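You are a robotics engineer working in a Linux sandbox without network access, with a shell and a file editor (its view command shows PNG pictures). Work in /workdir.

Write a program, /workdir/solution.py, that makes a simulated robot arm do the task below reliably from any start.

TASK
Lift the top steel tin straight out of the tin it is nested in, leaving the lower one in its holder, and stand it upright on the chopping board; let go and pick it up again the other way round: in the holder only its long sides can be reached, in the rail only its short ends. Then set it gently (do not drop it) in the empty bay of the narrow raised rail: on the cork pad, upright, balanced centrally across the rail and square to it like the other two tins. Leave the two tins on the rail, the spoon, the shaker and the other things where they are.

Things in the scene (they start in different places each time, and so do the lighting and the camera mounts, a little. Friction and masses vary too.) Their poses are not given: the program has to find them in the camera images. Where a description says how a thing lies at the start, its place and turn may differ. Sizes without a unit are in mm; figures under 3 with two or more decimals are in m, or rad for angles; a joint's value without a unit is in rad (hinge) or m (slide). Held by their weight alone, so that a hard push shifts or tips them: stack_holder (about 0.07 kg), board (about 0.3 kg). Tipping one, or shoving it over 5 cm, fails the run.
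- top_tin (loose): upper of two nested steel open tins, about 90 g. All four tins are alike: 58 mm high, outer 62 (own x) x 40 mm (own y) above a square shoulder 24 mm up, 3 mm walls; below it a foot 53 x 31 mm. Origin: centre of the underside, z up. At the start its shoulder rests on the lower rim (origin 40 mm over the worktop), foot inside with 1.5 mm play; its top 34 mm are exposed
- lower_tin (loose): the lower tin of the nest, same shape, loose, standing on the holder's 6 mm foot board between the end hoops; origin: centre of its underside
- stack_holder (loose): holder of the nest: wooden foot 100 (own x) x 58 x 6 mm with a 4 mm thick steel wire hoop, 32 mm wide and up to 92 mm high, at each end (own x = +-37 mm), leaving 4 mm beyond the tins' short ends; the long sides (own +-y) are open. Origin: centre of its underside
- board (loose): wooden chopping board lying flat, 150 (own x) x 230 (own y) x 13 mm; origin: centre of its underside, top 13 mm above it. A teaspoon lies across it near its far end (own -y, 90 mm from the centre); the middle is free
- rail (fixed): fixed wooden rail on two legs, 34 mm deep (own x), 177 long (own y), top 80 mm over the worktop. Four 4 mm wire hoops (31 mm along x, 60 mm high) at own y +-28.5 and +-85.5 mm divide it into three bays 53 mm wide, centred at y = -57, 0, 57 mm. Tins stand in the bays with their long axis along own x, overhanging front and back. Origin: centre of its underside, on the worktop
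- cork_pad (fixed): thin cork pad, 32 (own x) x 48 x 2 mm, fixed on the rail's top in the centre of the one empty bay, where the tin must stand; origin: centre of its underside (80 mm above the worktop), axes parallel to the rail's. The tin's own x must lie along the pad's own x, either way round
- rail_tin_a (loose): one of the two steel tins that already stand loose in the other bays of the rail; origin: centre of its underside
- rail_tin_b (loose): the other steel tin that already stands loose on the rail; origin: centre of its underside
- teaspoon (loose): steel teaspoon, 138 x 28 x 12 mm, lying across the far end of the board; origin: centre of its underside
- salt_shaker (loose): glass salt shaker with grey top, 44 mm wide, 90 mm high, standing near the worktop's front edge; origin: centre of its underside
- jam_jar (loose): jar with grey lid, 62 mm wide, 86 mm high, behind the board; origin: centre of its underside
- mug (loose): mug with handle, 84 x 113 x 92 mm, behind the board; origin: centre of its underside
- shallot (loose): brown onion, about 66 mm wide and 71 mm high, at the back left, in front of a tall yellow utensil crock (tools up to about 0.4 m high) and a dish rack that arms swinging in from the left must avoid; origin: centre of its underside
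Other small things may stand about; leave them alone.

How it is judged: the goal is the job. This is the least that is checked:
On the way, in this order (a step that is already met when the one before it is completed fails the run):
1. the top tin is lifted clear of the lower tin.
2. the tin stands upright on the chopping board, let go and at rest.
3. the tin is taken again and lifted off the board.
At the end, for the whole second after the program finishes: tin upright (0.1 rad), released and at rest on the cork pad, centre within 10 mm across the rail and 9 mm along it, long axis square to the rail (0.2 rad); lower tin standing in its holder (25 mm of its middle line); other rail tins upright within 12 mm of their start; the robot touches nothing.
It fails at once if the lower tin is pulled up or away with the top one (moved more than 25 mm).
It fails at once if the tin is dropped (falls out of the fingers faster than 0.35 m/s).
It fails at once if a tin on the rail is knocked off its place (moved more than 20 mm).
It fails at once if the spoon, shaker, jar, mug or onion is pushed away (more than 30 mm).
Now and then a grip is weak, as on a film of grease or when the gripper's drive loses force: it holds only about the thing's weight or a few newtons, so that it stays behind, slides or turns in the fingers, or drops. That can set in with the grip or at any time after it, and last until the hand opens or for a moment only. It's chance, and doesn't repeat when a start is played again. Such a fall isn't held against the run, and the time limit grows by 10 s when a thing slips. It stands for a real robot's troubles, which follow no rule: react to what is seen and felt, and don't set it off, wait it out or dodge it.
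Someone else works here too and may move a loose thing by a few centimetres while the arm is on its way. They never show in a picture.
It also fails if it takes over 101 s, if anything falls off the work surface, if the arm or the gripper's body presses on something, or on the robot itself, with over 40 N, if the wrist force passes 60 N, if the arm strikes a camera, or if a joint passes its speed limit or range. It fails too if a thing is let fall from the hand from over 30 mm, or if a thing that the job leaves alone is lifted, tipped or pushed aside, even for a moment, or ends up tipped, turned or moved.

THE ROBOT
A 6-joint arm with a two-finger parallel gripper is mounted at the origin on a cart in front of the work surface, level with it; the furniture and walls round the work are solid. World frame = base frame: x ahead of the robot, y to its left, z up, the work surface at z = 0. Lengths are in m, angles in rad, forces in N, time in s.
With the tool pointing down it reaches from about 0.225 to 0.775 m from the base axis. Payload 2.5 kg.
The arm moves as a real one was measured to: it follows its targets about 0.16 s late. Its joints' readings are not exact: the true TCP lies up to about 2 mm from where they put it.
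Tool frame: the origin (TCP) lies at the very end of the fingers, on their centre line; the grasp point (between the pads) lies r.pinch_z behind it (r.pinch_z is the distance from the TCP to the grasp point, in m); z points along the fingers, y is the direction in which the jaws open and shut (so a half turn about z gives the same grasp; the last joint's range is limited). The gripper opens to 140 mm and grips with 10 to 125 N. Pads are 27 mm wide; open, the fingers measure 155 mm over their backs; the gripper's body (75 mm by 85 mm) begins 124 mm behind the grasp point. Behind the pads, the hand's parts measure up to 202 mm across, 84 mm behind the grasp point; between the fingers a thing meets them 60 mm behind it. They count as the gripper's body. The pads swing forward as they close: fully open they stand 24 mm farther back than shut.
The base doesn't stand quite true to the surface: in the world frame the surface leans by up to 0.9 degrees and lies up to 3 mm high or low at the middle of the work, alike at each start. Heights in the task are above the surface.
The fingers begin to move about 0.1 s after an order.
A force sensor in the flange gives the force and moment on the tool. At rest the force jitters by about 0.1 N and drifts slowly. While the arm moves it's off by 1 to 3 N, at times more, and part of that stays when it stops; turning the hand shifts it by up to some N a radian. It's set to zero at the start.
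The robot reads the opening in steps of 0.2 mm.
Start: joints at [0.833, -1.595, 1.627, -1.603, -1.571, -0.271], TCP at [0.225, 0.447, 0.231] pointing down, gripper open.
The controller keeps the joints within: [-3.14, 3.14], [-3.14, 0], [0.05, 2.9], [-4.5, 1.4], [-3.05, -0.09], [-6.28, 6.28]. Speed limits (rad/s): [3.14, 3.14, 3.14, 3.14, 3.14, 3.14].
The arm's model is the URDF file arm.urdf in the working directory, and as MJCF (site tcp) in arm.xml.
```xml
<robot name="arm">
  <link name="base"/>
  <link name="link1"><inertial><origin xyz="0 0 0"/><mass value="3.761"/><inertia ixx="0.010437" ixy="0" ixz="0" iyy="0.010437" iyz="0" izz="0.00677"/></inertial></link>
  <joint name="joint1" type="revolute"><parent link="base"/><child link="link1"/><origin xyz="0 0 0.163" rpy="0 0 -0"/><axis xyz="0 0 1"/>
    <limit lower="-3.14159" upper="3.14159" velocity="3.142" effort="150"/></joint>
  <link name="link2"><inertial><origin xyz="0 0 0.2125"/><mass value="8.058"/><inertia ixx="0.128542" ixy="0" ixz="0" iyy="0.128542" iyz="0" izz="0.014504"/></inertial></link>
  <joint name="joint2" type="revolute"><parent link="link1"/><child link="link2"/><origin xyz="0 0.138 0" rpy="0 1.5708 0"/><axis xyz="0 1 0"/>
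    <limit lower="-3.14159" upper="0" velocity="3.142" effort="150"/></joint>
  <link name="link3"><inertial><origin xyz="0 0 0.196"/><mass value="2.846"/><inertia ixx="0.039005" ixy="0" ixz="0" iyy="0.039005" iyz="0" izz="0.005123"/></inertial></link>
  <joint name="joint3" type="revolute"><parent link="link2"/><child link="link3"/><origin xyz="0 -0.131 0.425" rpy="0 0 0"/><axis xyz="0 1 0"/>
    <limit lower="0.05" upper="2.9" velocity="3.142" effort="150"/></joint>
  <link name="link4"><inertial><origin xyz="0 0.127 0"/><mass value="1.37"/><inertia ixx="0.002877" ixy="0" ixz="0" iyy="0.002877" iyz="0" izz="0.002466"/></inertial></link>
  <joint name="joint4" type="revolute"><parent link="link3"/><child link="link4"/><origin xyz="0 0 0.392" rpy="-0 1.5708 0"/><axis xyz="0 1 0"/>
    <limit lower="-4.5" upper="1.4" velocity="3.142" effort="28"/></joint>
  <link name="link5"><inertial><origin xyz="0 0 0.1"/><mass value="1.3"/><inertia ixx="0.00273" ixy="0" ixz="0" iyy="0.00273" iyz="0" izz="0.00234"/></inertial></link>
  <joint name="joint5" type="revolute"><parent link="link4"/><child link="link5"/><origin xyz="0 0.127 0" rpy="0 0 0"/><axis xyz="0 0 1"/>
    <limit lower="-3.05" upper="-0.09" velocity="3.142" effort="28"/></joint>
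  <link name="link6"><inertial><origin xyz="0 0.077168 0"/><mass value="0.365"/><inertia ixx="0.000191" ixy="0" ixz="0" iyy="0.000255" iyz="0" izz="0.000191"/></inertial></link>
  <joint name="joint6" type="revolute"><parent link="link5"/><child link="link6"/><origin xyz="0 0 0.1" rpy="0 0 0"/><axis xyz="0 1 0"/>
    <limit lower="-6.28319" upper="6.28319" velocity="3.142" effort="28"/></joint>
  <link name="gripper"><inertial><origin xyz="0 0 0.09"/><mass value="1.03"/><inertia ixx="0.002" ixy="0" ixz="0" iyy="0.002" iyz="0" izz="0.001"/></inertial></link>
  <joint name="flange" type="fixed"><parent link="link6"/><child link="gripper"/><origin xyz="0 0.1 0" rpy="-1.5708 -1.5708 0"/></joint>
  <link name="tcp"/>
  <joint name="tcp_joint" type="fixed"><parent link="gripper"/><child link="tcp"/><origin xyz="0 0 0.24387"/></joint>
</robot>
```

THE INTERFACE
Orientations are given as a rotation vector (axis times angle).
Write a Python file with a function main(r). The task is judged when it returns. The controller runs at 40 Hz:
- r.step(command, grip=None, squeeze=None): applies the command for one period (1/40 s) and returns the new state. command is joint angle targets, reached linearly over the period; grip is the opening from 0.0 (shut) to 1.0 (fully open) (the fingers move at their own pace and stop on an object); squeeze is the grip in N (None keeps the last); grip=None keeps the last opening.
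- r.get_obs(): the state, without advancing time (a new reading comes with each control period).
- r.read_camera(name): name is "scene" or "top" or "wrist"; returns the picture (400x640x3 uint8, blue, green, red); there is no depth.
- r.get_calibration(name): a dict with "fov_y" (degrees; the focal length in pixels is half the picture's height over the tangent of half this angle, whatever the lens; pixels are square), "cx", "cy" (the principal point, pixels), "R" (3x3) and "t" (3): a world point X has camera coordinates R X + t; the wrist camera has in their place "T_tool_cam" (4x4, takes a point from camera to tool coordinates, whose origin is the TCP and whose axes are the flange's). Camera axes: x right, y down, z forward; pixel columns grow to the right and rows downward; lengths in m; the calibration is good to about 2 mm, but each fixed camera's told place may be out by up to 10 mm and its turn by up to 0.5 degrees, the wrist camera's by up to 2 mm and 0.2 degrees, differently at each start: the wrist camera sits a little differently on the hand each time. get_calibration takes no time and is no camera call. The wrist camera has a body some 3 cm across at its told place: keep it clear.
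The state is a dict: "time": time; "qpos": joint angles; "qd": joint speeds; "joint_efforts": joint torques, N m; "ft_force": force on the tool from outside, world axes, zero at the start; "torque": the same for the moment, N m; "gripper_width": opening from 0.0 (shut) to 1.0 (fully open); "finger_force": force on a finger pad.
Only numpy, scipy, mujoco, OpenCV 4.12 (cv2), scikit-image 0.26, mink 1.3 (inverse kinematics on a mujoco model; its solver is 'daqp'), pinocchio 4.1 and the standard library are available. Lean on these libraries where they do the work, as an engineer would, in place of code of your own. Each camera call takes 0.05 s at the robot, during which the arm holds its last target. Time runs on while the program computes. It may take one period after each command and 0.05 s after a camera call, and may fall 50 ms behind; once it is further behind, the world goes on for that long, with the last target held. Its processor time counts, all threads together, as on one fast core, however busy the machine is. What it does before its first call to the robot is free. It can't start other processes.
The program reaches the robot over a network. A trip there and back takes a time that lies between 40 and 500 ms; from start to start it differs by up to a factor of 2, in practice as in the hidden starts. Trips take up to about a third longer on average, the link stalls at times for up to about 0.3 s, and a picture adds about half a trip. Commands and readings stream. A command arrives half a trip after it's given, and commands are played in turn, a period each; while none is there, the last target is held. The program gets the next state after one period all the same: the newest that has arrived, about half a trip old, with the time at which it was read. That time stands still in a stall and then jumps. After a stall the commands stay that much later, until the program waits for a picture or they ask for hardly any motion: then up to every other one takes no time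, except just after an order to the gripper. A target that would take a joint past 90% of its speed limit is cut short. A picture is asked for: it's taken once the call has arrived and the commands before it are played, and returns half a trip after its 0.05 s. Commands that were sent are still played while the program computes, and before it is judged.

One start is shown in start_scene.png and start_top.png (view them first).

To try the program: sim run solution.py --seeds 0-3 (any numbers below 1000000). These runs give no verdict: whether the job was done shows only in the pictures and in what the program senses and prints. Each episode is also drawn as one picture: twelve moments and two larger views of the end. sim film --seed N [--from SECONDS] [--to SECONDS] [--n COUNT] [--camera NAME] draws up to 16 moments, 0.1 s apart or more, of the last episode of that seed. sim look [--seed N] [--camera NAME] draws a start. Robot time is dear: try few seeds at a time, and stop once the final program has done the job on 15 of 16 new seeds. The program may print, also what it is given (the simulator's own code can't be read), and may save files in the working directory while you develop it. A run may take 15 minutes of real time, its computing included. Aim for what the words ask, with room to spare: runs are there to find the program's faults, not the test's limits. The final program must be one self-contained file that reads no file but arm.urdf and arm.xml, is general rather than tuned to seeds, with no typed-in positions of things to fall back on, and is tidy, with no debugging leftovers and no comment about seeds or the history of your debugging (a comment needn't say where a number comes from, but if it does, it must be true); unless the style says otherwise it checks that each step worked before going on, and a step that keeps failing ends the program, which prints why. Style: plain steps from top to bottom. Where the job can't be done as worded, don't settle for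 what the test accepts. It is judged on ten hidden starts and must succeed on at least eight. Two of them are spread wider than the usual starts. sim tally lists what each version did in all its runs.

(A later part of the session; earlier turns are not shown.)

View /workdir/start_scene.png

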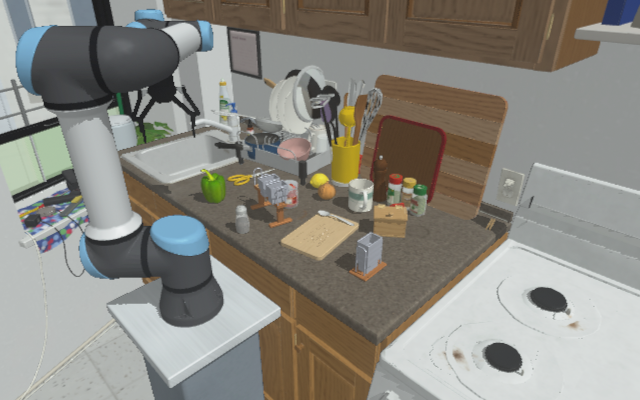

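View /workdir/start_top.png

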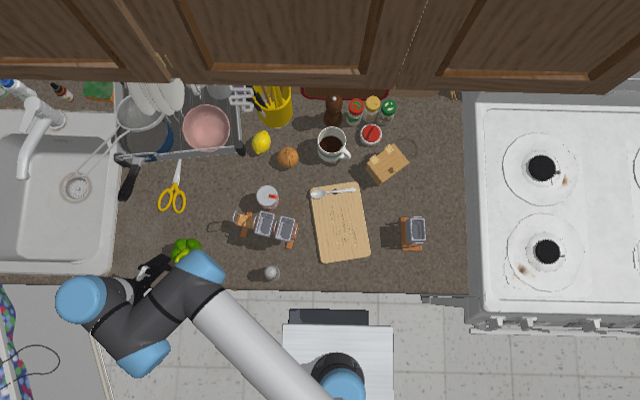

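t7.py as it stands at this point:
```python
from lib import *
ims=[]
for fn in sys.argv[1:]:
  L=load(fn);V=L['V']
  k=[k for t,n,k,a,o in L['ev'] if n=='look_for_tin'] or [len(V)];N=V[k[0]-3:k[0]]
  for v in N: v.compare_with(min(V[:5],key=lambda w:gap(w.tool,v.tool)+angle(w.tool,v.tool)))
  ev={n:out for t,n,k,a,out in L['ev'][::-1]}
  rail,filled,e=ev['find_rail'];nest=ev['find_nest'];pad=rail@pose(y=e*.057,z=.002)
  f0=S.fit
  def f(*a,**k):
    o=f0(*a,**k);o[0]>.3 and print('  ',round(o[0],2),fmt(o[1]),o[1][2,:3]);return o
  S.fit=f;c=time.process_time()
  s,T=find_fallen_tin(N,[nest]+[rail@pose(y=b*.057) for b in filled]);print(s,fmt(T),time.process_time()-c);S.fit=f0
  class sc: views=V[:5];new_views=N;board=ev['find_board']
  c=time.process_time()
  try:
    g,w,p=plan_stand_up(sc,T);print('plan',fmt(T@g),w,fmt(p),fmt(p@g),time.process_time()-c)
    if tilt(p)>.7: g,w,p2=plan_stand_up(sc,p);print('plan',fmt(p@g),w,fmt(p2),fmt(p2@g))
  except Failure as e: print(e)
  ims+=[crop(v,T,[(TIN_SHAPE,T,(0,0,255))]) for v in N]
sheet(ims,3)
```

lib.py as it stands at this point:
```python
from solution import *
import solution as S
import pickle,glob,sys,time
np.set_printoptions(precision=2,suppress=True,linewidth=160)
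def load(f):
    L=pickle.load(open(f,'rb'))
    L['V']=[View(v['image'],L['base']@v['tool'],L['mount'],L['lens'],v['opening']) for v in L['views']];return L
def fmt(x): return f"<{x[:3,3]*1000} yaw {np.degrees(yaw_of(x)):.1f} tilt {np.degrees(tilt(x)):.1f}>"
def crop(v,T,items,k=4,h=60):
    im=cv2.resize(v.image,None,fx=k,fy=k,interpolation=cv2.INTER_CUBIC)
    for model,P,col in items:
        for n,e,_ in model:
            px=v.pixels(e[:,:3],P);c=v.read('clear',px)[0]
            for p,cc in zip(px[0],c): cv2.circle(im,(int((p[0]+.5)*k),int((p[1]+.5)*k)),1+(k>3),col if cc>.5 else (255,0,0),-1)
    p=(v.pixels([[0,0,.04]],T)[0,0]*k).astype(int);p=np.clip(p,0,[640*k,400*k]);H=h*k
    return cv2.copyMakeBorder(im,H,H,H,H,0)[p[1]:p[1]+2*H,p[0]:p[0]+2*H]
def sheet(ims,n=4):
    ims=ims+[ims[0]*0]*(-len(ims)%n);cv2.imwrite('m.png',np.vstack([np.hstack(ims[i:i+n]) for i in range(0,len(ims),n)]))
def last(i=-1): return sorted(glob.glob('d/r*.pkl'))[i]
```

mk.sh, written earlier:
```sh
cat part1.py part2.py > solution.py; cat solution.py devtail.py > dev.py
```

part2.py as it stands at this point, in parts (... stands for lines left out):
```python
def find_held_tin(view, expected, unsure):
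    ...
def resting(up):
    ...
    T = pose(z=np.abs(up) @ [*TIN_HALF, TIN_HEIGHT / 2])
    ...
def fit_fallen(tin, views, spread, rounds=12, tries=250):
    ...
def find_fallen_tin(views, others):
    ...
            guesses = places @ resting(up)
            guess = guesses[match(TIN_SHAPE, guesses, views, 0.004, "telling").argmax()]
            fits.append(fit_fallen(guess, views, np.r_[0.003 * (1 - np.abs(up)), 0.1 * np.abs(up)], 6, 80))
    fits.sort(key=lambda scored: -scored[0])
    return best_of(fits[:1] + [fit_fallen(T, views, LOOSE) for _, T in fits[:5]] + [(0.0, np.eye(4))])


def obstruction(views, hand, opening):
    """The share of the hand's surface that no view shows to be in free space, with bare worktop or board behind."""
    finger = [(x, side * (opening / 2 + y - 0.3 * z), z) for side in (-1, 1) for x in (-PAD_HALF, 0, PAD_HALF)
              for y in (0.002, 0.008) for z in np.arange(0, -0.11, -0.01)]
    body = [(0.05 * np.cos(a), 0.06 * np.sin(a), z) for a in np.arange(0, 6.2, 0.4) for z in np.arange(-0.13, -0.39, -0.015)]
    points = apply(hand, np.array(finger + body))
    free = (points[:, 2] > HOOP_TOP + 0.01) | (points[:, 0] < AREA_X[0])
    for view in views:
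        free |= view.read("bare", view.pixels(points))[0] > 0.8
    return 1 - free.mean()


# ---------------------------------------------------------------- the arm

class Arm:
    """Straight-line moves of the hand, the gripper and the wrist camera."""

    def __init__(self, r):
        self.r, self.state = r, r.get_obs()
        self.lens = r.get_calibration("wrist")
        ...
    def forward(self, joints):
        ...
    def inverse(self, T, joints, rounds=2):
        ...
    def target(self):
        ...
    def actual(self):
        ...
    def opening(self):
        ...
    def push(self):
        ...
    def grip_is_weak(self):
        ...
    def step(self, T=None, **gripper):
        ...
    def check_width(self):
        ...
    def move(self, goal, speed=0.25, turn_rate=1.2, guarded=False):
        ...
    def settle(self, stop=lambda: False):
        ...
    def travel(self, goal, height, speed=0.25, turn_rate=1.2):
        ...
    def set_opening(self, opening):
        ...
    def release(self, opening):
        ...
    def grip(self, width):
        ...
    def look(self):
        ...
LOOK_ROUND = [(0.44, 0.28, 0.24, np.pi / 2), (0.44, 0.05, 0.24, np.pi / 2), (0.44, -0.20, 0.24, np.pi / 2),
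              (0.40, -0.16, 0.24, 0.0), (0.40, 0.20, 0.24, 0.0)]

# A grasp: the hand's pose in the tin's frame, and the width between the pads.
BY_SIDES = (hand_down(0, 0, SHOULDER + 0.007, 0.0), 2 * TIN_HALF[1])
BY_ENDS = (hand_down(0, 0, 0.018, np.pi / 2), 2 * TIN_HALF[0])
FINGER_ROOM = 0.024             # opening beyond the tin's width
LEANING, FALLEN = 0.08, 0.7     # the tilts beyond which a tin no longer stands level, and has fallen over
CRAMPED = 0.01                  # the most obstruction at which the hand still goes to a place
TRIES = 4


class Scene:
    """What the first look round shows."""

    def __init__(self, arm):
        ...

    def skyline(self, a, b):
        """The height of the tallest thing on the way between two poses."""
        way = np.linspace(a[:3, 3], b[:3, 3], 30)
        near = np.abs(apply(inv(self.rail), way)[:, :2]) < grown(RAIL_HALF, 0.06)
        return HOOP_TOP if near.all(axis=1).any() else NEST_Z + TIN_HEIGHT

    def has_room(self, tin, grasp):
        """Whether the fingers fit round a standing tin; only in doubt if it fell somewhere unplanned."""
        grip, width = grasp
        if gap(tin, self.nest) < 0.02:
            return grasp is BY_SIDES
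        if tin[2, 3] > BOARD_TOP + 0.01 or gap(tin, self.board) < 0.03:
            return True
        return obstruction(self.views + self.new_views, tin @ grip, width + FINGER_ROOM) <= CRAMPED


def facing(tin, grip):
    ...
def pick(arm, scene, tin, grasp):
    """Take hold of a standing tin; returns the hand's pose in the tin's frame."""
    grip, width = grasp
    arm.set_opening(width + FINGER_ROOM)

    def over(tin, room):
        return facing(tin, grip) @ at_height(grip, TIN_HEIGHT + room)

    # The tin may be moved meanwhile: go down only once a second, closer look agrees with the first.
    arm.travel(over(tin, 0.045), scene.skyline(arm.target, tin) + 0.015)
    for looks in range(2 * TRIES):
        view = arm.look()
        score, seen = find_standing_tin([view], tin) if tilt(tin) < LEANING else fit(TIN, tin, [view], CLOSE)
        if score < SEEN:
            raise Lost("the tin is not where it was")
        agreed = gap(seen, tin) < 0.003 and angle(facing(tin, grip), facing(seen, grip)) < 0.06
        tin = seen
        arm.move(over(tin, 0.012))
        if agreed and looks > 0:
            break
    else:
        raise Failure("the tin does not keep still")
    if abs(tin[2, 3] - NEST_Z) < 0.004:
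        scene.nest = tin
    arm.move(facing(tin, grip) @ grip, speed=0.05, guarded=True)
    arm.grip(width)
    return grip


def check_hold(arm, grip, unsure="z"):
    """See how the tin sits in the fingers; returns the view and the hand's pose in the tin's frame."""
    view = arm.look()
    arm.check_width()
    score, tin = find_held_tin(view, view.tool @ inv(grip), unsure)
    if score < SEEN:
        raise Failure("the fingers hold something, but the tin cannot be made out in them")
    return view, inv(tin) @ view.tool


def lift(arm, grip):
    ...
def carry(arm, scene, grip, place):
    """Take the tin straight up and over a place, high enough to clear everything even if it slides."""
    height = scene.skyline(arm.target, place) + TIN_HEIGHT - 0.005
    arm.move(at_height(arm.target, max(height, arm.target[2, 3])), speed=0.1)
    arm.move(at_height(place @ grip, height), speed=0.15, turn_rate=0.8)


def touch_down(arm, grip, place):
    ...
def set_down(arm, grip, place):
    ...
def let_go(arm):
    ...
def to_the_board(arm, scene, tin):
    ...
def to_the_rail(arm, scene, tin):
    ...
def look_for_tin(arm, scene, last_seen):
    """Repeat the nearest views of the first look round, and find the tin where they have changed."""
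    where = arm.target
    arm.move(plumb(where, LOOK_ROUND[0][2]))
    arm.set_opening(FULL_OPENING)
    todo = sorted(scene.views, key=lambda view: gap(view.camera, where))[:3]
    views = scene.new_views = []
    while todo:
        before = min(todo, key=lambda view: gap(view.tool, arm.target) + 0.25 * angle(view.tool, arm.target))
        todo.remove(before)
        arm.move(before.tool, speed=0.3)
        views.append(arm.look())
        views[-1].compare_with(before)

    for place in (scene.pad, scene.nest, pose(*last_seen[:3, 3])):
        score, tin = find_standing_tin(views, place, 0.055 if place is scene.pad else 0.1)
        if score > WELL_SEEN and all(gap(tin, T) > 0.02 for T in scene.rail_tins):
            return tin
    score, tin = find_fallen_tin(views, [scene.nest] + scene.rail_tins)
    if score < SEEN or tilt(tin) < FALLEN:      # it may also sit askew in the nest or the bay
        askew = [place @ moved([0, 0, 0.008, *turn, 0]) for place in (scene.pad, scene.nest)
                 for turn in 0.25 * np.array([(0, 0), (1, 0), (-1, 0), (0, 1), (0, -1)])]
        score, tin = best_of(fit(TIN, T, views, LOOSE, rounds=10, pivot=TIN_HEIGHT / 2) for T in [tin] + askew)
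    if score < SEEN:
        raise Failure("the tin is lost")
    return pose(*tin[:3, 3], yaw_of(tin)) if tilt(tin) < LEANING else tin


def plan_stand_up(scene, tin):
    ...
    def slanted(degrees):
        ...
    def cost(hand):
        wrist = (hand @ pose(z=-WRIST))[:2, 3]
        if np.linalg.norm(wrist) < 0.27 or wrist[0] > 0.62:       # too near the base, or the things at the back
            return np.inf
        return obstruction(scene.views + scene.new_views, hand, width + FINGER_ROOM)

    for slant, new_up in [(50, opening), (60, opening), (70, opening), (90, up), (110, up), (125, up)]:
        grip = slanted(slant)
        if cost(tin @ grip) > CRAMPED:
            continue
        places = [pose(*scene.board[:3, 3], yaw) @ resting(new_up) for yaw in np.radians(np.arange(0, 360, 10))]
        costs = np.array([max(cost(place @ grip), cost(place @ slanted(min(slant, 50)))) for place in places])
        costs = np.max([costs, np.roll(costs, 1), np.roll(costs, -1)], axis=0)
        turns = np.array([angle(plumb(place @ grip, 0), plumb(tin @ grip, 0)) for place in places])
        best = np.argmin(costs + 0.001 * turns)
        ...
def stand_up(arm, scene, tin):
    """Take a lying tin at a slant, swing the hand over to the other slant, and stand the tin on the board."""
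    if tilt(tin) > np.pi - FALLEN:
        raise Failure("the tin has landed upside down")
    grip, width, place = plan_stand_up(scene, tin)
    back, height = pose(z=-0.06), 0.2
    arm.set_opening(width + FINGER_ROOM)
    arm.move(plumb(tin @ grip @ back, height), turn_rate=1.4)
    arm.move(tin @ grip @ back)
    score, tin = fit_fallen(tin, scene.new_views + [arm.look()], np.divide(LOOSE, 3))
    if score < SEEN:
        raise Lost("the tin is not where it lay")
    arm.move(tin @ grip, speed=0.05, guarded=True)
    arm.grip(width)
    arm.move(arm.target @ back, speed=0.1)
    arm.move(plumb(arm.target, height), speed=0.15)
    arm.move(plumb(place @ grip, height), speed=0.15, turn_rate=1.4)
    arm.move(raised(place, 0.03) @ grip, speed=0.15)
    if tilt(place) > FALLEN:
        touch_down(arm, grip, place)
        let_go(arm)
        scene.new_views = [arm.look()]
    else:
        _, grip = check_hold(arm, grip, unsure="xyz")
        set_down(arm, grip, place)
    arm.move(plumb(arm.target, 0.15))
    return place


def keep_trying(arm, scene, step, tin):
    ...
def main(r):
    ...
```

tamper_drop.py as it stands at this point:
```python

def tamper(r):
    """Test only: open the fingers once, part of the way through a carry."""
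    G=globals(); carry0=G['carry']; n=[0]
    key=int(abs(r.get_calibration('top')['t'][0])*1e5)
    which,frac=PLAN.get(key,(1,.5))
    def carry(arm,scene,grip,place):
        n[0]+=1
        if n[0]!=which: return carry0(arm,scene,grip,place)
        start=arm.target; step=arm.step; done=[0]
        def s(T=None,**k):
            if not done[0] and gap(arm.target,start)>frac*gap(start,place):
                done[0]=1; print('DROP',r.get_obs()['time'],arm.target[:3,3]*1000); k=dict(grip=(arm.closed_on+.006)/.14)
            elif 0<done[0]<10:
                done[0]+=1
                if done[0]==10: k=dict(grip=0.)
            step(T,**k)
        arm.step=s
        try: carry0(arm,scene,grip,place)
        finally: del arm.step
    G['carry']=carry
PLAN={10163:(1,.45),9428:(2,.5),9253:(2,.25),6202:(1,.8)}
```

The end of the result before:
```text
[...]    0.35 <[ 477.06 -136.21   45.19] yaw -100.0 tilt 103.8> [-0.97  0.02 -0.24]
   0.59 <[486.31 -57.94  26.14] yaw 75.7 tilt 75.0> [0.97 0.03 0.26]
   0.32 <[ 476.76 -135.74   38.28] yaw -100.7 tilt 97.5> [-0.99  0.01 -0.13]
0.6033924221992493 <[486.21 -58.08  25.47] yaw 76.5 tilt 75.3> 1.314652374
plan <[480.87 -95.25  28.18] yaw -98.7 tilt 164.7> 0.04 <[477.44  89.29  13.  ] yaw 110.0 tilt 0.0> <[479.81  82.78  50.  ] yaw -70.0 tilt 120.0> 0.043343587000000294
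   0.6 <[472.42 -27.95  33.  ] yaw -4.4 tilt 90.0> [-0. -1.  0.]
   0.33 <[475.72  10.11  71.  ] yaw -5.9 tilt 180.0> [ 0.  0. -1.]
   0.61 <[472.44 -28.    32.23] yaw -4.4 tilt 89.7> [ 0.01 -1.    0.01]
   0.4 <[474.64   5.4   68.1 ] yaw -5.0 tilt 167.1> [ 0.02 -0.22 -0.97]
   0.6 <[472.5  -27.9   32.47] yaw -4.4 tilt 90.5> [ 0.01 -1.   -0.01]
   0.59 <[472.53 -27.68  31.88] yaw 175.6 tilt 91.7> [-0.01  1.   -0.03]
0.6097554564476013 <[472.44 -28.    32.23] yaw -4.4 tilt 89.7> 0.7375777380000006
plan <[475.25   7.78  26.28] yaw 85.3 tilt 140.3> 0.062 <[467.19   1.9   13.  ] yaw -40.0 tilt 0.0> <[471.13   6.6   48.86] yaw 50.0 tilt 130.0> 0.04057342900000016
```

```bash
cd /workdir; python - <<'E'
s=open('part2.py').read()
a=s.index('def obstruction');b=s.index('# ---------------------------------------------------------------- the arm')
s=s[:a]+'''def obstruction(views, hand, opening):
    """How many points of the hand no view shows to be in free space, with bare worktop or board behind them."""
    fingers = product((-PAD_HALF, 0, PAD_HALF), np.outer((-1, 1), opening / 2 + np.array([0.002, 0.009])).ravel(),
                      np.arange(0, -0.08, -0.01))
    linkage = product((-0.018, 0.018), np.linspace(-1, 1, 11) * (opening / 2 + 0.035), np.arange(-0.08, -0.14, -0.015))
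    body = [(0.05 * np.cos(a), 0.06 * np.sin(a), z)
            for a, z in product(np.arange(0, 2 * np.pi, 0.4), np.arange(-0.14, -0.39, -0.015))]
    points = apply(hand, np.array([*fingers, *linkage, *body]))
    free = (points[:, 2] > HOOP_TOP + 0.01) | (points[:, 0] < AREA_X[0])
    for view in views:
        free |= view.read("bare", view.pixels(points))[0] > 0.8
    return np.count_nonzero(~free)


'''+s[b:]
s=s.replace("CRAMPED = 0.01                  # the most obstruction at which the hand still goes to a place","CRAMPED = 2                     # the most points of the hand in doubt at a place it still goes to")
s=s.replace("costs + 0.001 * turns","costs + 0.1 * turns")
open('part2.py','w').write(s)
E
sh mk.sh; python t7.py d/r073831_9428.pkl d/r073831_10163.pkl | grep -v '^  '; cat dev.py tamper_drop.py > devdrop.py; sim run devdrop.py --seeds 4,5,6 | grep -v -e drawn -e find_board -e find_standing| cut -c1-150
```

```text
0.6033924221992493 <[486.21 -58.08  25.47] yaw 76.5 tilt 75.3> 1.4296490479999997
plan <[480.27 -99.34  28.17] yaw -97.9 tilt 165.2> 0.04 <[477.44 118.29  44.  ] yaw 90.0 tilt 90.0> <[477.44  77.29  36.  ] yaw -90.0 tilt 180.0> 0.10385077199999992
plan <[477.44  82.43  37.87] yaw -90.0 tilt 140.0> 0.04 <[477.44  89.29  13.  ] yaw 90.0 tilt 0.0> <[477.44  83.16  48.86] yaw -90.0 tilt 130.0>
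0.6097554564476013 <[472.44 -28.    32.23] yaw -4.4 tilt 89.7> 1.2080409789999997
plan <[475.25   7.78  26.28] yaw 85.3 tilt 140.3> 0.062 <[467.19   1.9   13.  ] yaw -30.0 tilt 0.0> <[470.25   7.21  48.86] yaw 60.0 tilt 130.0> 0.04059019799999941
seed 4: ran (52.54 s, 5.47 s of it while the program computed)
  peaks (forces smoothed over 0.04 s; joint_speed as a share of its limit): {'wrist_N': 9.39, 'joint_speed': 0.68}
  printed:
    d/r074420_9428.pkl
      9.8 find_rail <[ 448.2 -193.9   79.9] yaw -9.3 tilt 0.0> 0 1 -1 cpu 1.3
     10.4 find_nest <[506.1 299.4  40. ] yaw -19.8 tilt 0.0> cpu 1.0
     14.9 pick <[ 0.  0. 31.] yaw 0.0 tilt 0.0>
          held 0.82 change <[-0.4  0.2  0. ] yaw -0.0 tilt 0.0> F 15.0
          held 0.84 change <[ 0.   0.  -0.1] yaw 0.0 tilt 0.0> F 15.0
          held 0.73 change <[ 0.   0.  -0.1] yaw -0.0 tilt 0.0> F 15.0
     25.9 set_down 
     31.6 pick <[ 0.  0. 18.] yaw 90.0 tilt 0.0>
          held 0.90 change <[  0.   -1.2 -13.5] yaw 0.0 tilt 0.9> F 19.8
    Trying again: the tin is not held firmly.
     39.4 pick <[ 0.  0. 18.] yaw 90.0 tilt 0.0>
          held 0.81 change <[ 0.2 -0.6  0. ] yaw -0.0 tilt 0.0> F 16.0
    DROP 43.225 [457.1 -86.5 193. ]
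    Trying again: the tin slipped out of the fingers.
     50.6 find_fallen_tin 0.47 <[ 436.4 -139.2   83.7] yaw 81.5 tilt 4.6> cpu 0.8
    Stopped: the tin is lost.
seed 5: ran (87.79 s, 7.98 s of it while the program computed)
  peaks (forces smoothed over 0.04 s; joint_speed as a share of its limit): {'wrist_N': 8.82, 'joint_speed': 0.89}
  printed:
    d/r074420_9253.pkl
      9.9 find_rail <[ 480.6 -230.9   80.7] yaw -7.1 tilt 0.0> -1 0 1 cpu 1.7
     10.7 find_nest <[507.3 245.2  40. ] yaw 0.5 tilt 0.0> cpu 1.3
     15.3 pick <[ 0.  0. 31.] yaw 0.0 tilt 0.0>
          held 0.87 change <[ 0.6 -0.1 -5.9] yaw -0.0 tilt 1.2> F 20.2
          held 0.92 change <[ 0.  -0.   1.6] yaw -0.0 tilt 0.0> F 20.2
          held 0.96 change <[ 0.  -0.  -0.7] yaw 0.0 tilt 0.0> F 20.2
     26.1 set_down 
     32.4 pick <[ 0.  0. 18.] yaw 90.0 tilt 0.0>
          held 0.83 change <[-0.  -0.1 -0. ] yaw -0.0 tilt 0.0> F 15.5
    DROP 35.5583 [468.3 -68.1 193. ]
    Trying again: the tin slipped out of the fingers.
     43.5 find_fallen_tin 0.62 <[ 375.4 -141.2   18.3] yaw 33.1 tilt 89.3> cpu 1.4
     43.5 look_for_tin <[ 375.4 -141.2   18.3] yaw 33.1 tilt 89.3>
     54.1 stand_up <[483.7  -9.7  33. ] yaw -50.0 tilt 90.0>
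          held 0.97 change <[-0.  -0.7  0.1] yaw 0.0 tilt 5.3> F 18.6
          held 0.87 change <[-0.   0.  -1.1] yaw 0.0 tilt 0.0> F 18.6
     67.0 set_down 
     67.7 stand_up <[461.4 -28.4  13. ] yaw -10.0 tilt 0.0>
     74.3 pick <[ 0.  0. 18.] yaw 90.0 tilt 0.0>
          held 0.83 change <[ 0.3 -0.2  0. ] yaw 0.0 tilt 0.0> F 15.6
          held 0.82 change <[0.  0.  0.2] yaw 0.0 tilt 0.0> F 15.6
          held 0.75 change <[ 0.  -0.  -0.2] yaw 0.0 tilt 0.0> F 15.6
     85.6 set_down 
     86.3 to_the_rail <[ 487.4 -174.1   82.7] yaw -8.3 tilt 0.0>
    Done: the tin stands on the cork pad.
seed 6: ran (75.66 s, 7.37 s of it while the program computed)
  peaks (forces smoothed over 0.04 s; joint_speed as a share of its limit): {'wrist_N': 9.66, 'joint_speed': 0.89}
  printed:
    d/r074420_6202.pkl
     10.6 find_rail <[ 522.3 -264.9   80.6] yaw -176.5 tilt 0.0> -1 1 0 cpu 1.7
     12.0 find_nest <[416.7 256.2  40. ] yaw -2.3 tilt 0.0> cpu 1.4
     16.7 pick <[ 0.  0. 31.] yaw 0.0 tilt 0.0>
          held 0.81 change <[ -0.8  -0.2 -12.3] yaw 0.0 tilt 1.1> F 2.7
    Trying again: the tin is not held firmly.
     26.4 pick <[ 0.  0. 31.] yaw 0.0 tilt 0.0>
          held 0.84 change <[-0.4 -0.1  0. ] yaw -0.0 tilt 0.0> F 14.9
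    DROP 29.3167 [471.7 117.9 151. ]
    Trying again: the tin slipped out of the fingers.
     37.6 find_fallen_tin 0.52 <[485.8  68.   33.9] yaw 2.3 tilt 89.3> cpu 1.4
     37.6 look_for_tin <[485.8  68.   33.9] yaw 2.3 tilt 89.3>
          held 0.94 change <[-0.1 -0.1 -0.1] yaw 0.0 tilt 0.0> F 16.1
          held 0.93 change <[ 0.  -0.  -0.1] yaw -0.0 tilt 0.0> F 16.1
     54.0 set_down 
     54.8 stand_up <[484.1  85.   13. ] yaw 140.0 tilt 0.0>
     59.6 pick <[ 0.  0. 18.] yaw 90.0 tilt 0.0>
          held 0.90 change <[ 0.2 -0.7  0. ] yaw -0.0 tilt 0.0> F 16.0
          held 0.83 change <[ 0.   0.  -2.2] yaw 0.0 tilt 0.0> F 16.1
          held 0.77 change <[-0.   0.   0.2] yaw 0.0 tilt 0.0> F 16.1
     73.5 set_down 
     74.2 to_the_rail <[ 521.8 -264.    82.6] yaw 3.5 tilt 0.0>
    Done: the tin stands on the cork pad.
3 run
```

```bash
cd /workdir; python -c "
from lib import *
L=load('d/r074420_9428.pkl');sheet([v.image for v in L['V'][-3:]],2)
for f in ('d/r074420_9428.pkl','d/r074420_6202.pkl','d/r074420_9253.pkl','d/r072926_8811.pkl'):
  L=load(f);print(f)
  for t0 in [t for t,n,*_ in L['ev'] if n=='pick'][:2]:
    print([(round(o['gripper_width']*140,1),round(o['finger_force'],1)) for q,o in L['log'][::5] if t0-.4<o['time']<t0+1.3])
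"
```

View /workdir/m.png

```text
d/r074420_9428.pkl
[(64.1, 0.0), (39.7, 15.1), (39.7, 15.1), (39.7, 15.1), (39.7, 15.1), (39.7, 14.9), (39.7, 14.9), (39.7, 14.9), (39.7, 15.0)]
[(86.0, 0.0), (65.8, 0.0), (61.6, 16.2), (61.6, 16.0), (61.8, 7.8), (61.8, 7.6), (61.8, 7.1), (61.8, 6.1), (61.2, 19.8), (61.2, 19.8)]
d/r074420_6202.pkl
[(64.1, 0.0), (39.5, 14.9), (39.5, 15.0), (39.7, 7.8), (39.9, 2.8), (39.9, 2.7), (39.9, 2.7), (39.9, 2.4), (39.9, 2.2)]
[(64.1, 0.0), (47.8, 0.0), (39.5, 15.0), (39.5, 15.0), (39.5, 15.0), (39.5, 15.1), (39.5, 14.9), (39.5, 14.9), (39.5, 14.9)]
d/r074420_9253.pkl
[(64.1, 0.0), (63.1, 0.0), (39.5, 15.0), (39.5, 15.2), (39.5, 15.2), (39.5, 15.2), (39.5, 15.0), (39.5, 14.8), (39.1, 20.2), (39.1, 20.2)]
[(86.0, 0.0), (85.0, 0.0), (62.0, 15.7), (62.0, 15.7), (62.0, 15.7), (62.0, 15.7), (62.0, 15.5), (62.0, 15.5), (62.0, 15.5), (62.0, 15.5)]
d/r072926_8811.pkl
[(64.1, 0.0), (43.7, 0.0), (39.5, 15.1), (39.5, 15.0), (39.9, 2.4), (39.9, 2.3), (39.9, 2.3), (39.9, 2.0), (39.9, 1.8), (39.9, 2.4)]
[(64.1, 0.0), (43.7, 0.0), (39.5, 15.2), (39.5, 15.2), (39.5, 15.2), (39.5, 15.1), (39.5, 15.0), (39.5, 15.0), (39.5, 15.0)]
```

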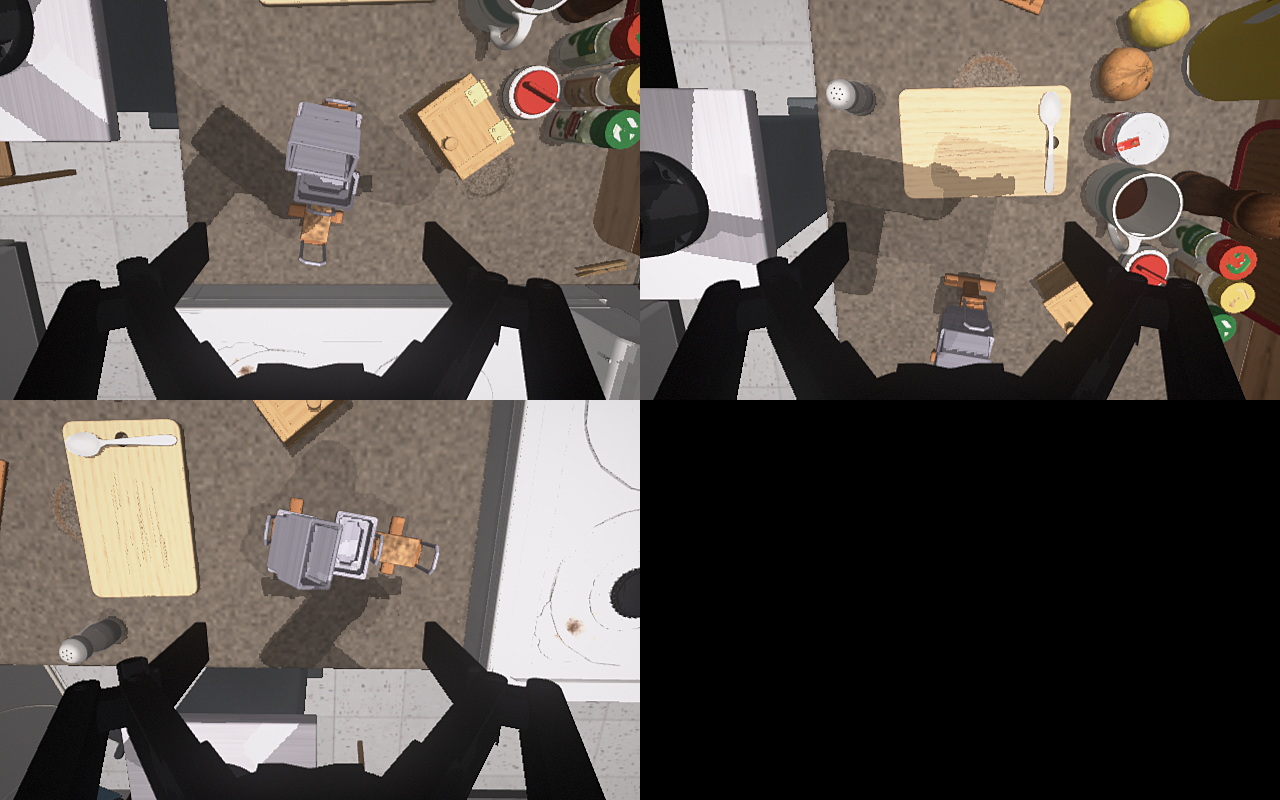

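```bash
cd /workdir; python - <<'E'
s=open('part2.py').read()
s=s.replace(", turn_rate=1.4","")
s=s.replace('''    arm.move(at_height(place @ grip, height), speed=0.15, turn_rate=0.8)
''','''    for stop in scene.way(arm.target, place):
        arm.move(at_height(stop @ grip, height), speed=0.13, turn_rate=0.8)
''')
s=s.replace('''    def has_room(''','''    def way(self, start, place):
        """The stops on the way to a place, going round the tins on the rail rather than over them."""
        def berth(stop):
            line = np.linspace(start[:2, 3], stop[:2, 3], 30)
            return min(np.linalg.norm(line - T[:2, 3], axis=1).min() for T in self.rail_tins)

        beside = [place @ pose(x=x) for x in (-0.085, 0.085)]
        beside = [T for T in beside if CARRY_X[0] < T[0, 3] < CARRY_X[1]]
        return [place] if berth(place) > 0.045 or not beside else [max(beside, key=berth), place]

    def is_other_tin(self, tin):
        """Whether a pose is that of one of the three tins that must stay."""
        others = self.rail_tins + [at_height(self.nest, HOLDER_FOOT)]
        return any(np.linalg.norm(tin[:3, 3] - T[:3, 3]) < 0.02 for T in others)

    def has_room(''')
s=s.replace("TRIES = 4\n","CARRY_X = (0.32, 0.56)          # detours keep back from the worktop's edge and from the wall cupboards\nTRIES = 4\n")
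s=s.replace('''        view = arm.look()
        score, seen = find_standing_tin([view], tin) if tilt(tin) < LEANING else fit(TIN, tin, [view], CLOSE)
        if score < SEEN:
''','''        if tilt(tin) < LEANING and gap(tin, scene.pad) > 0.03:
            score, seen = find_standing_tin([arm.look()], tin)
        else:
            score, seen = fit(TIN, tin, [arm.look()], CLOSE)
        if score < SEEN or scene.is_other_tin(seen):
''')
s=s.replace("if score > WELL_SEEN and all(gap(tin, T) > 0.02 for T in scene.rail_tins):","if score > WELL_SEEN and not scene.is_other_tin(tin):")
s=s.replace('''        askew = [place @ moved([0, 0, 0.008, *turn, 0]) for place in (scene.pad, scene.nest)
''','''        askew = [place @ moved([0, 0, 0.008, *turn, 0]) for place in (scene.pad, scene.nest, raised(scene.nest, 0.014))
''').replace('''    if score < SEEN:
        raise Failure("the tin is lost")''','''    if score < SEEN or scene.is_other_tin(tin):
        raise Failure("the tin is lost")''')
open('part2.py','w').write(s)
E
sh mk.sh
cat > tamper_drop.py <<'E'

def tamper(r):
    """Test only: open the fingers once, part of the way through a carry."""
    G=globals(); carry0=G['carry']; n=[0]
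    key=int(abs(r.get_calibration('top')['t'][0])*1e5)
    which,cond=PLAN[key]
    def carry(arm,scene,grip,place):
        n[0]+=1
        if n[0]==which:
            start=arm.target; step=arm.step; done=[0]
            def s(T=None,**k):
                if not done[0] and cond(arm.target,start,place):
                    done[0]=1; print('DROP',r.get_obs()['time'],arm.target[:3,3]*1000); k=dict(grip=(arm.closed_on+.004)/.14)
                elif 0<done[0]<10:
                    done[0]+=1
                    if done[0]==10: k=dict(grip=0.)
                step(T,**k)
            arm.step=s
        return carry0(arm,scene,grip,place)
    G['carry']=carry
PLAN={6749:(1,lambda T,a,b:T[2,3]>.135),12437:(2,lambda T,a,b:gap(T,b)<.003 and T[2,3]<.18),9428:(2,lambda T,a,b:gap(T,a)>.19)}
E
cat dev.py tamper_drop.py > devdrop.py; sim run devdrop.py --seeds 4,7,8 | grep -v -e drawn -e find_board | cut -c1-150
```

```text
seed 4: ran (45.36 s, 5.12 s of it while the program computed)
  peaks (forces smoothed over 0.04 s; joint_speed as a share of its limit): {'wrist_N': 8.89, 'joint_speed': 0.68}
  printed:
    d/r074820_9428.pkl
     10.1 find_rail <[ 448.2 -193.9   79.9] yaw -9.3 tilt 0.0> 0 1 -1 cpu 1.1
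     10.8 find_nest <[506.1 299.4  40. ] yaw -19.8 tilt 0.0> cpu 0.8
     12.4 find_standing_tin 0.80 <[506.5 299.6  40. ] yaw -19.7 tilt 0.0> cpu 0.1
     13.4 find_standing_tin 0.77 <[506.2 299.3  40. ] yaw -18.8 tilt 0.0> cpu 0.1
     15.3 pick <[ 0.  0. 31.] yaw 0.0 tilt 0.0>
          held 0.82 change <[-0.4  0.1  0. ] yaw 0.0 tilt 0.0> F 14.9
          held 0.84 change <[-0.   0.  -0.2] yaw 0.0 tilt 0.0> F 15.0
          held 0.71 change <[ 0.   0.  -0.1] yaw 0.0 tilt 0.0> F 15.0
     26.3 set_down 
     27.0 find_standing_tin 0.64 <[476.5  88.8  13. ] yaw -10.4 tilt 0.0> cpu 0.1
     29.0 find_standing_tin 0.59 <[476.6  89.3  13. ] yaw -8.6 tilt 0.0> cpu 0.1
     30.1 find_standing_tin 0.61 <[476.7  89.4  13. ] yaw -11.3 tilt 0.0> cpu 0.1
     32.2 pick <[ 0.  0. 18.] yaw 90.0 tilt 0.0>
          held 0.84 change <[ 0.2 -0.4  0. ] yaw -0.0 tilt 0.0> F 15.9
    DROP 36.3167 [408.4 -93.2 193. ]
    Trying again: the tin slipped out of the fingers.
     43.1 find_standing_tin 0.34 <[ 446.7 -203.1   81.9] yaw -11.1 tilt 0.0> cpu 0.1
     43.1 find_standing_tin 0.00 <[506.2 299.3  40. ] yaw -18.8 tilt 0.0> cpu 0.0
     43.3 find_standing_tin -0.23 <[541.2 112.   13. ] yaw -86.6 tilt 0.0> cpu 0.2
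     44.0 find_fallen_tin 0.63 <[ 297.8 -168.8   13.9] yaw 17.7 tilt 79.1> cpu 0.7
     44.0 look_for_tin <[ 297.8 -168.8   13.9] yaw 17.7 tilt 79.1>
    Stopped: the tin has fallen over where the hand has no room to take it.
seed 7: ran (67.25 s, 5.7 s of it while the program computed)
  peaks (forces smoothed over 0.04 s; joint_speed as a share of its limit): {'wrist_N': 14.17, 'joint_speed': 0.89}
  printed:
    d/r074820_6749.pkl
     10.8 find_rail <[ 448.3 -195.9   80. ] yaw 167.2 tilt 0.0> -1 1 0 cpu 1.2
     11.6 find_nest <[525.6 325.   40. ] yaw -2.4 tilt 0.0> cpu 0.8
     13.4 find_standing_tin 0.77 <[526.5 326.   40. ] yaw -1.7 tilt 0.0> cpu 0.1
     14.6 find_standing_tin 0.76 <[525.9 325.2  40. ] yaw -1.1 tilt 0.0> cpu 0.2
     16.7 pick <[ 0.  0. 31.] yaw 0.0 tilt 0.0>
          held 0.86 change <[ 0.2  0.  -4.2] yaw 0.0 tilt 0.7> F 20.5
    DROP 18.4583 [525.9 325.2 136.1]
    Trying again: the tin slipped out of the fingers.
     25.8 find_standing_tin 0.40 <[ 457.3 -155.4   82. ] yaw -6.9 tilt 0.0> cpu 0.1
     25.9 find_standing_tin 0.68 <[524.7 325.9  40. ] yaw -3.9 tilt 0.0> cpu 0.1
     25.9 look_for_tin <[524.7 325.9  40. ] yaw -3.9 tilt 0.0>
     28.2 find_standing_tin 0.76 <[525.2 326.1  40. ] yaw -3.4 tilt 0.0> cpu 0.1
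     29.4 find_standing_tin 0.76 <[525.4 325.9  40. ] yaw -3.6 tilt 0.0> cpu 0.1
     31.4 pick <[ 0.  0. 31.] yaw 0.0 tilt 0.0>
          held 0.78 change <[-0.4 -0.1  0. ] yaw 0.0 tilt 0.0> F 14.8
          held 0.77 change <[0.  0.  0.6] yaw 0.0 tilt 0.0> F 14.8
          held 0.76 change <[-0.   0.  -0.3] yaw 0.0 tilt 0.0> F 14.8
     43.4 set_down 
     44.5 find_standing_tin 0.66 <[443.5  63.   13. ] yaw -13.1 tilt 0.0> cpu 0.1
     46.7 find_standing_tin 0.49 <[443.6  63.5  13. ] yaw -13.4 tilt 0.0> cpu 0.1
     47.9 find_standing_tin 0.52 <[443.8  63.5  13. ] yaw -14.5 tilt 0.0> cpu 0.1
     50.1 pick <[ 0.  0. 18.] yaw 90.0 tilt 0.0>
          held 0.82 change <[ 0.3 -0.5 -0. ] yaw -0.0 tilt 0.0> F 13.0
          held 0.75 change <[ 0.  0. -1.] yaw 0.0 tilt 0.0> F 13.0
          held 0.71 change <[-0.  -0.  -0.7] yaw 0.0 tilt 0.0> F 13.0
          held 0.79 change <[-0.   0.   2.8] yaw -0.0 tilt 0.0> F 13.0
     65.0 set_down 
     65.8 to_the_rail <[ 447.7 -195.5   82. ] yaw -12.0 tilt 0.0>
    Done: the tin stands on the cork pad.
seed 8: ran (46.64 s, 3.75 s of it while the program computed)
  peaks (forces smoothed over 0.04 s; joint_speed as a share of its limit): {'wrist_N': 14.7, 'joint_speed': 0.68}
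  printed:
    d/r074820_12437.pkl
     10.3 find_rail <[ 466.6 -176.8   80. ] yaw -177.7 tilt 0.0> -1 1 0 cpu 1.1
     11.1 find_nest <[451.2 273.8  40. ] yaw 17.9 tilt 0.0> cpu 0.8
     12.7 find_standing_tin 0.79 <[451.6 274.2  40. ] yaw 19.0 tilt 0.0> cpu 0.1
     13.9 find_standing_tin 0.80 <[451.2 274.1  40. ] yaw 18.5 tilt 0.0> cpu 0.2
     15.9 pick <[ 0.  0. 31.] yaw 0.0 tilt 0.0>
          held 0.86 change <[-0.7  0.2  0. ] yaw 0.0 tilt 0.0> F 14.8
          held 0.95 change <[ 0.   0.  -0.4] yaw 0.0 tilt 0.0> F 14.8
          held 0.95 change <[-0.   0.  -0.5] yaw 0.0 tilt 0.0> F 14.8
     28.2 set_down 
     29.0 find_standing_tin 0.76 <[441.7  31.5  13. ] yaw 0.7 tilt 0.0> cpu 0.1
     31.2 find_standing_tin 0.88 <[441.6  31.9  13. ] yaw 1.6 tilt 0.0> cpu 0.1
     32.4 find_standing_tin 0.87 <[441.8  32.3  13. ] yaw 1.0 tilt 0.0> cpu 0.1
     34.7 pick <[ 0.  0. 18.] yaw 90.0 tilt 0.0>
          held 0.93 change <[ 0.2  0.4 -0. ] yaw 0.0 tilt 0.0> F 20.3
          held 0.80 change <[-0.   0.  -0.8] yaw 0.0 tilt 0.0> F 20.3
    DROP 41.4083 [ 466.4 -177.2  179.9]
    Trying again: the tin slipped out of the fingers.
    Stopped: the gripper does not open.
3 run
```

```bash
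cd /workdir; sim film --seed 8 --from 41 --to 45 --n 8 --camera wrist; cp $(ls -t pics/part* | head -1) f.png; cat > t9.py <<'E'
from lib import *
L=load('d/r074820_9428.pkl');V=L['V'];ev={n:out for t,n,k,a,out in L['ev'][::-1]};T=ev['look_for_tin']
class sc: views=V[:5];new_views=V[-3:];board=ev['find_board']
o0=S.obstruction
def o(v,h,w):
    r=o0(v,h,w)
    if gap(h,T)<.08: print(fmt(h),r,(h@pose(z=-.344))[:3,3])
    return r
S.obstruction=o;print(T)
try: plan_stand_up(sc,T)
except Failure as e: print(e)
sheet([v.image for v in V[-3:]]+[np.dstack([V[-3].maps['bare']*255]*3).astype(np.uint8)],2)
E
python t9.py
```

View /workdir/m.png

View /workdir/f.png

```text
picture: /workdir/pics/part_2_8.png
[[ 0.95 -0.08  0.29  0.3 ]
 [ 0.3   0.17 -0.94 -0.17]
 [ 0.03  0.98  0.19  0.01]
 [ 0.    0.    0.    1.  ]]
<[ 308.84 -203.4    14.67] yaw -71.4 tilt 150.8> 81 [ 0.35 -0.37  0.32]
<[ 309.24 -204.61   14.1 ] yaw -71.7 tilt 160.8> 69 [ 0.34 -0.31  0.34]
<[ 309.66 -205.89   13.76] yaw -72.0 tilt 170.7> 64 [ 0.32 -0.26  0.35]
<[ 310.51 -208.54   13.8 ] yaw -72.5 tilt 169.0> 65 [ 0.28 -0.15  0.35]
the tin has fallen over where the hand has no room to take it
```

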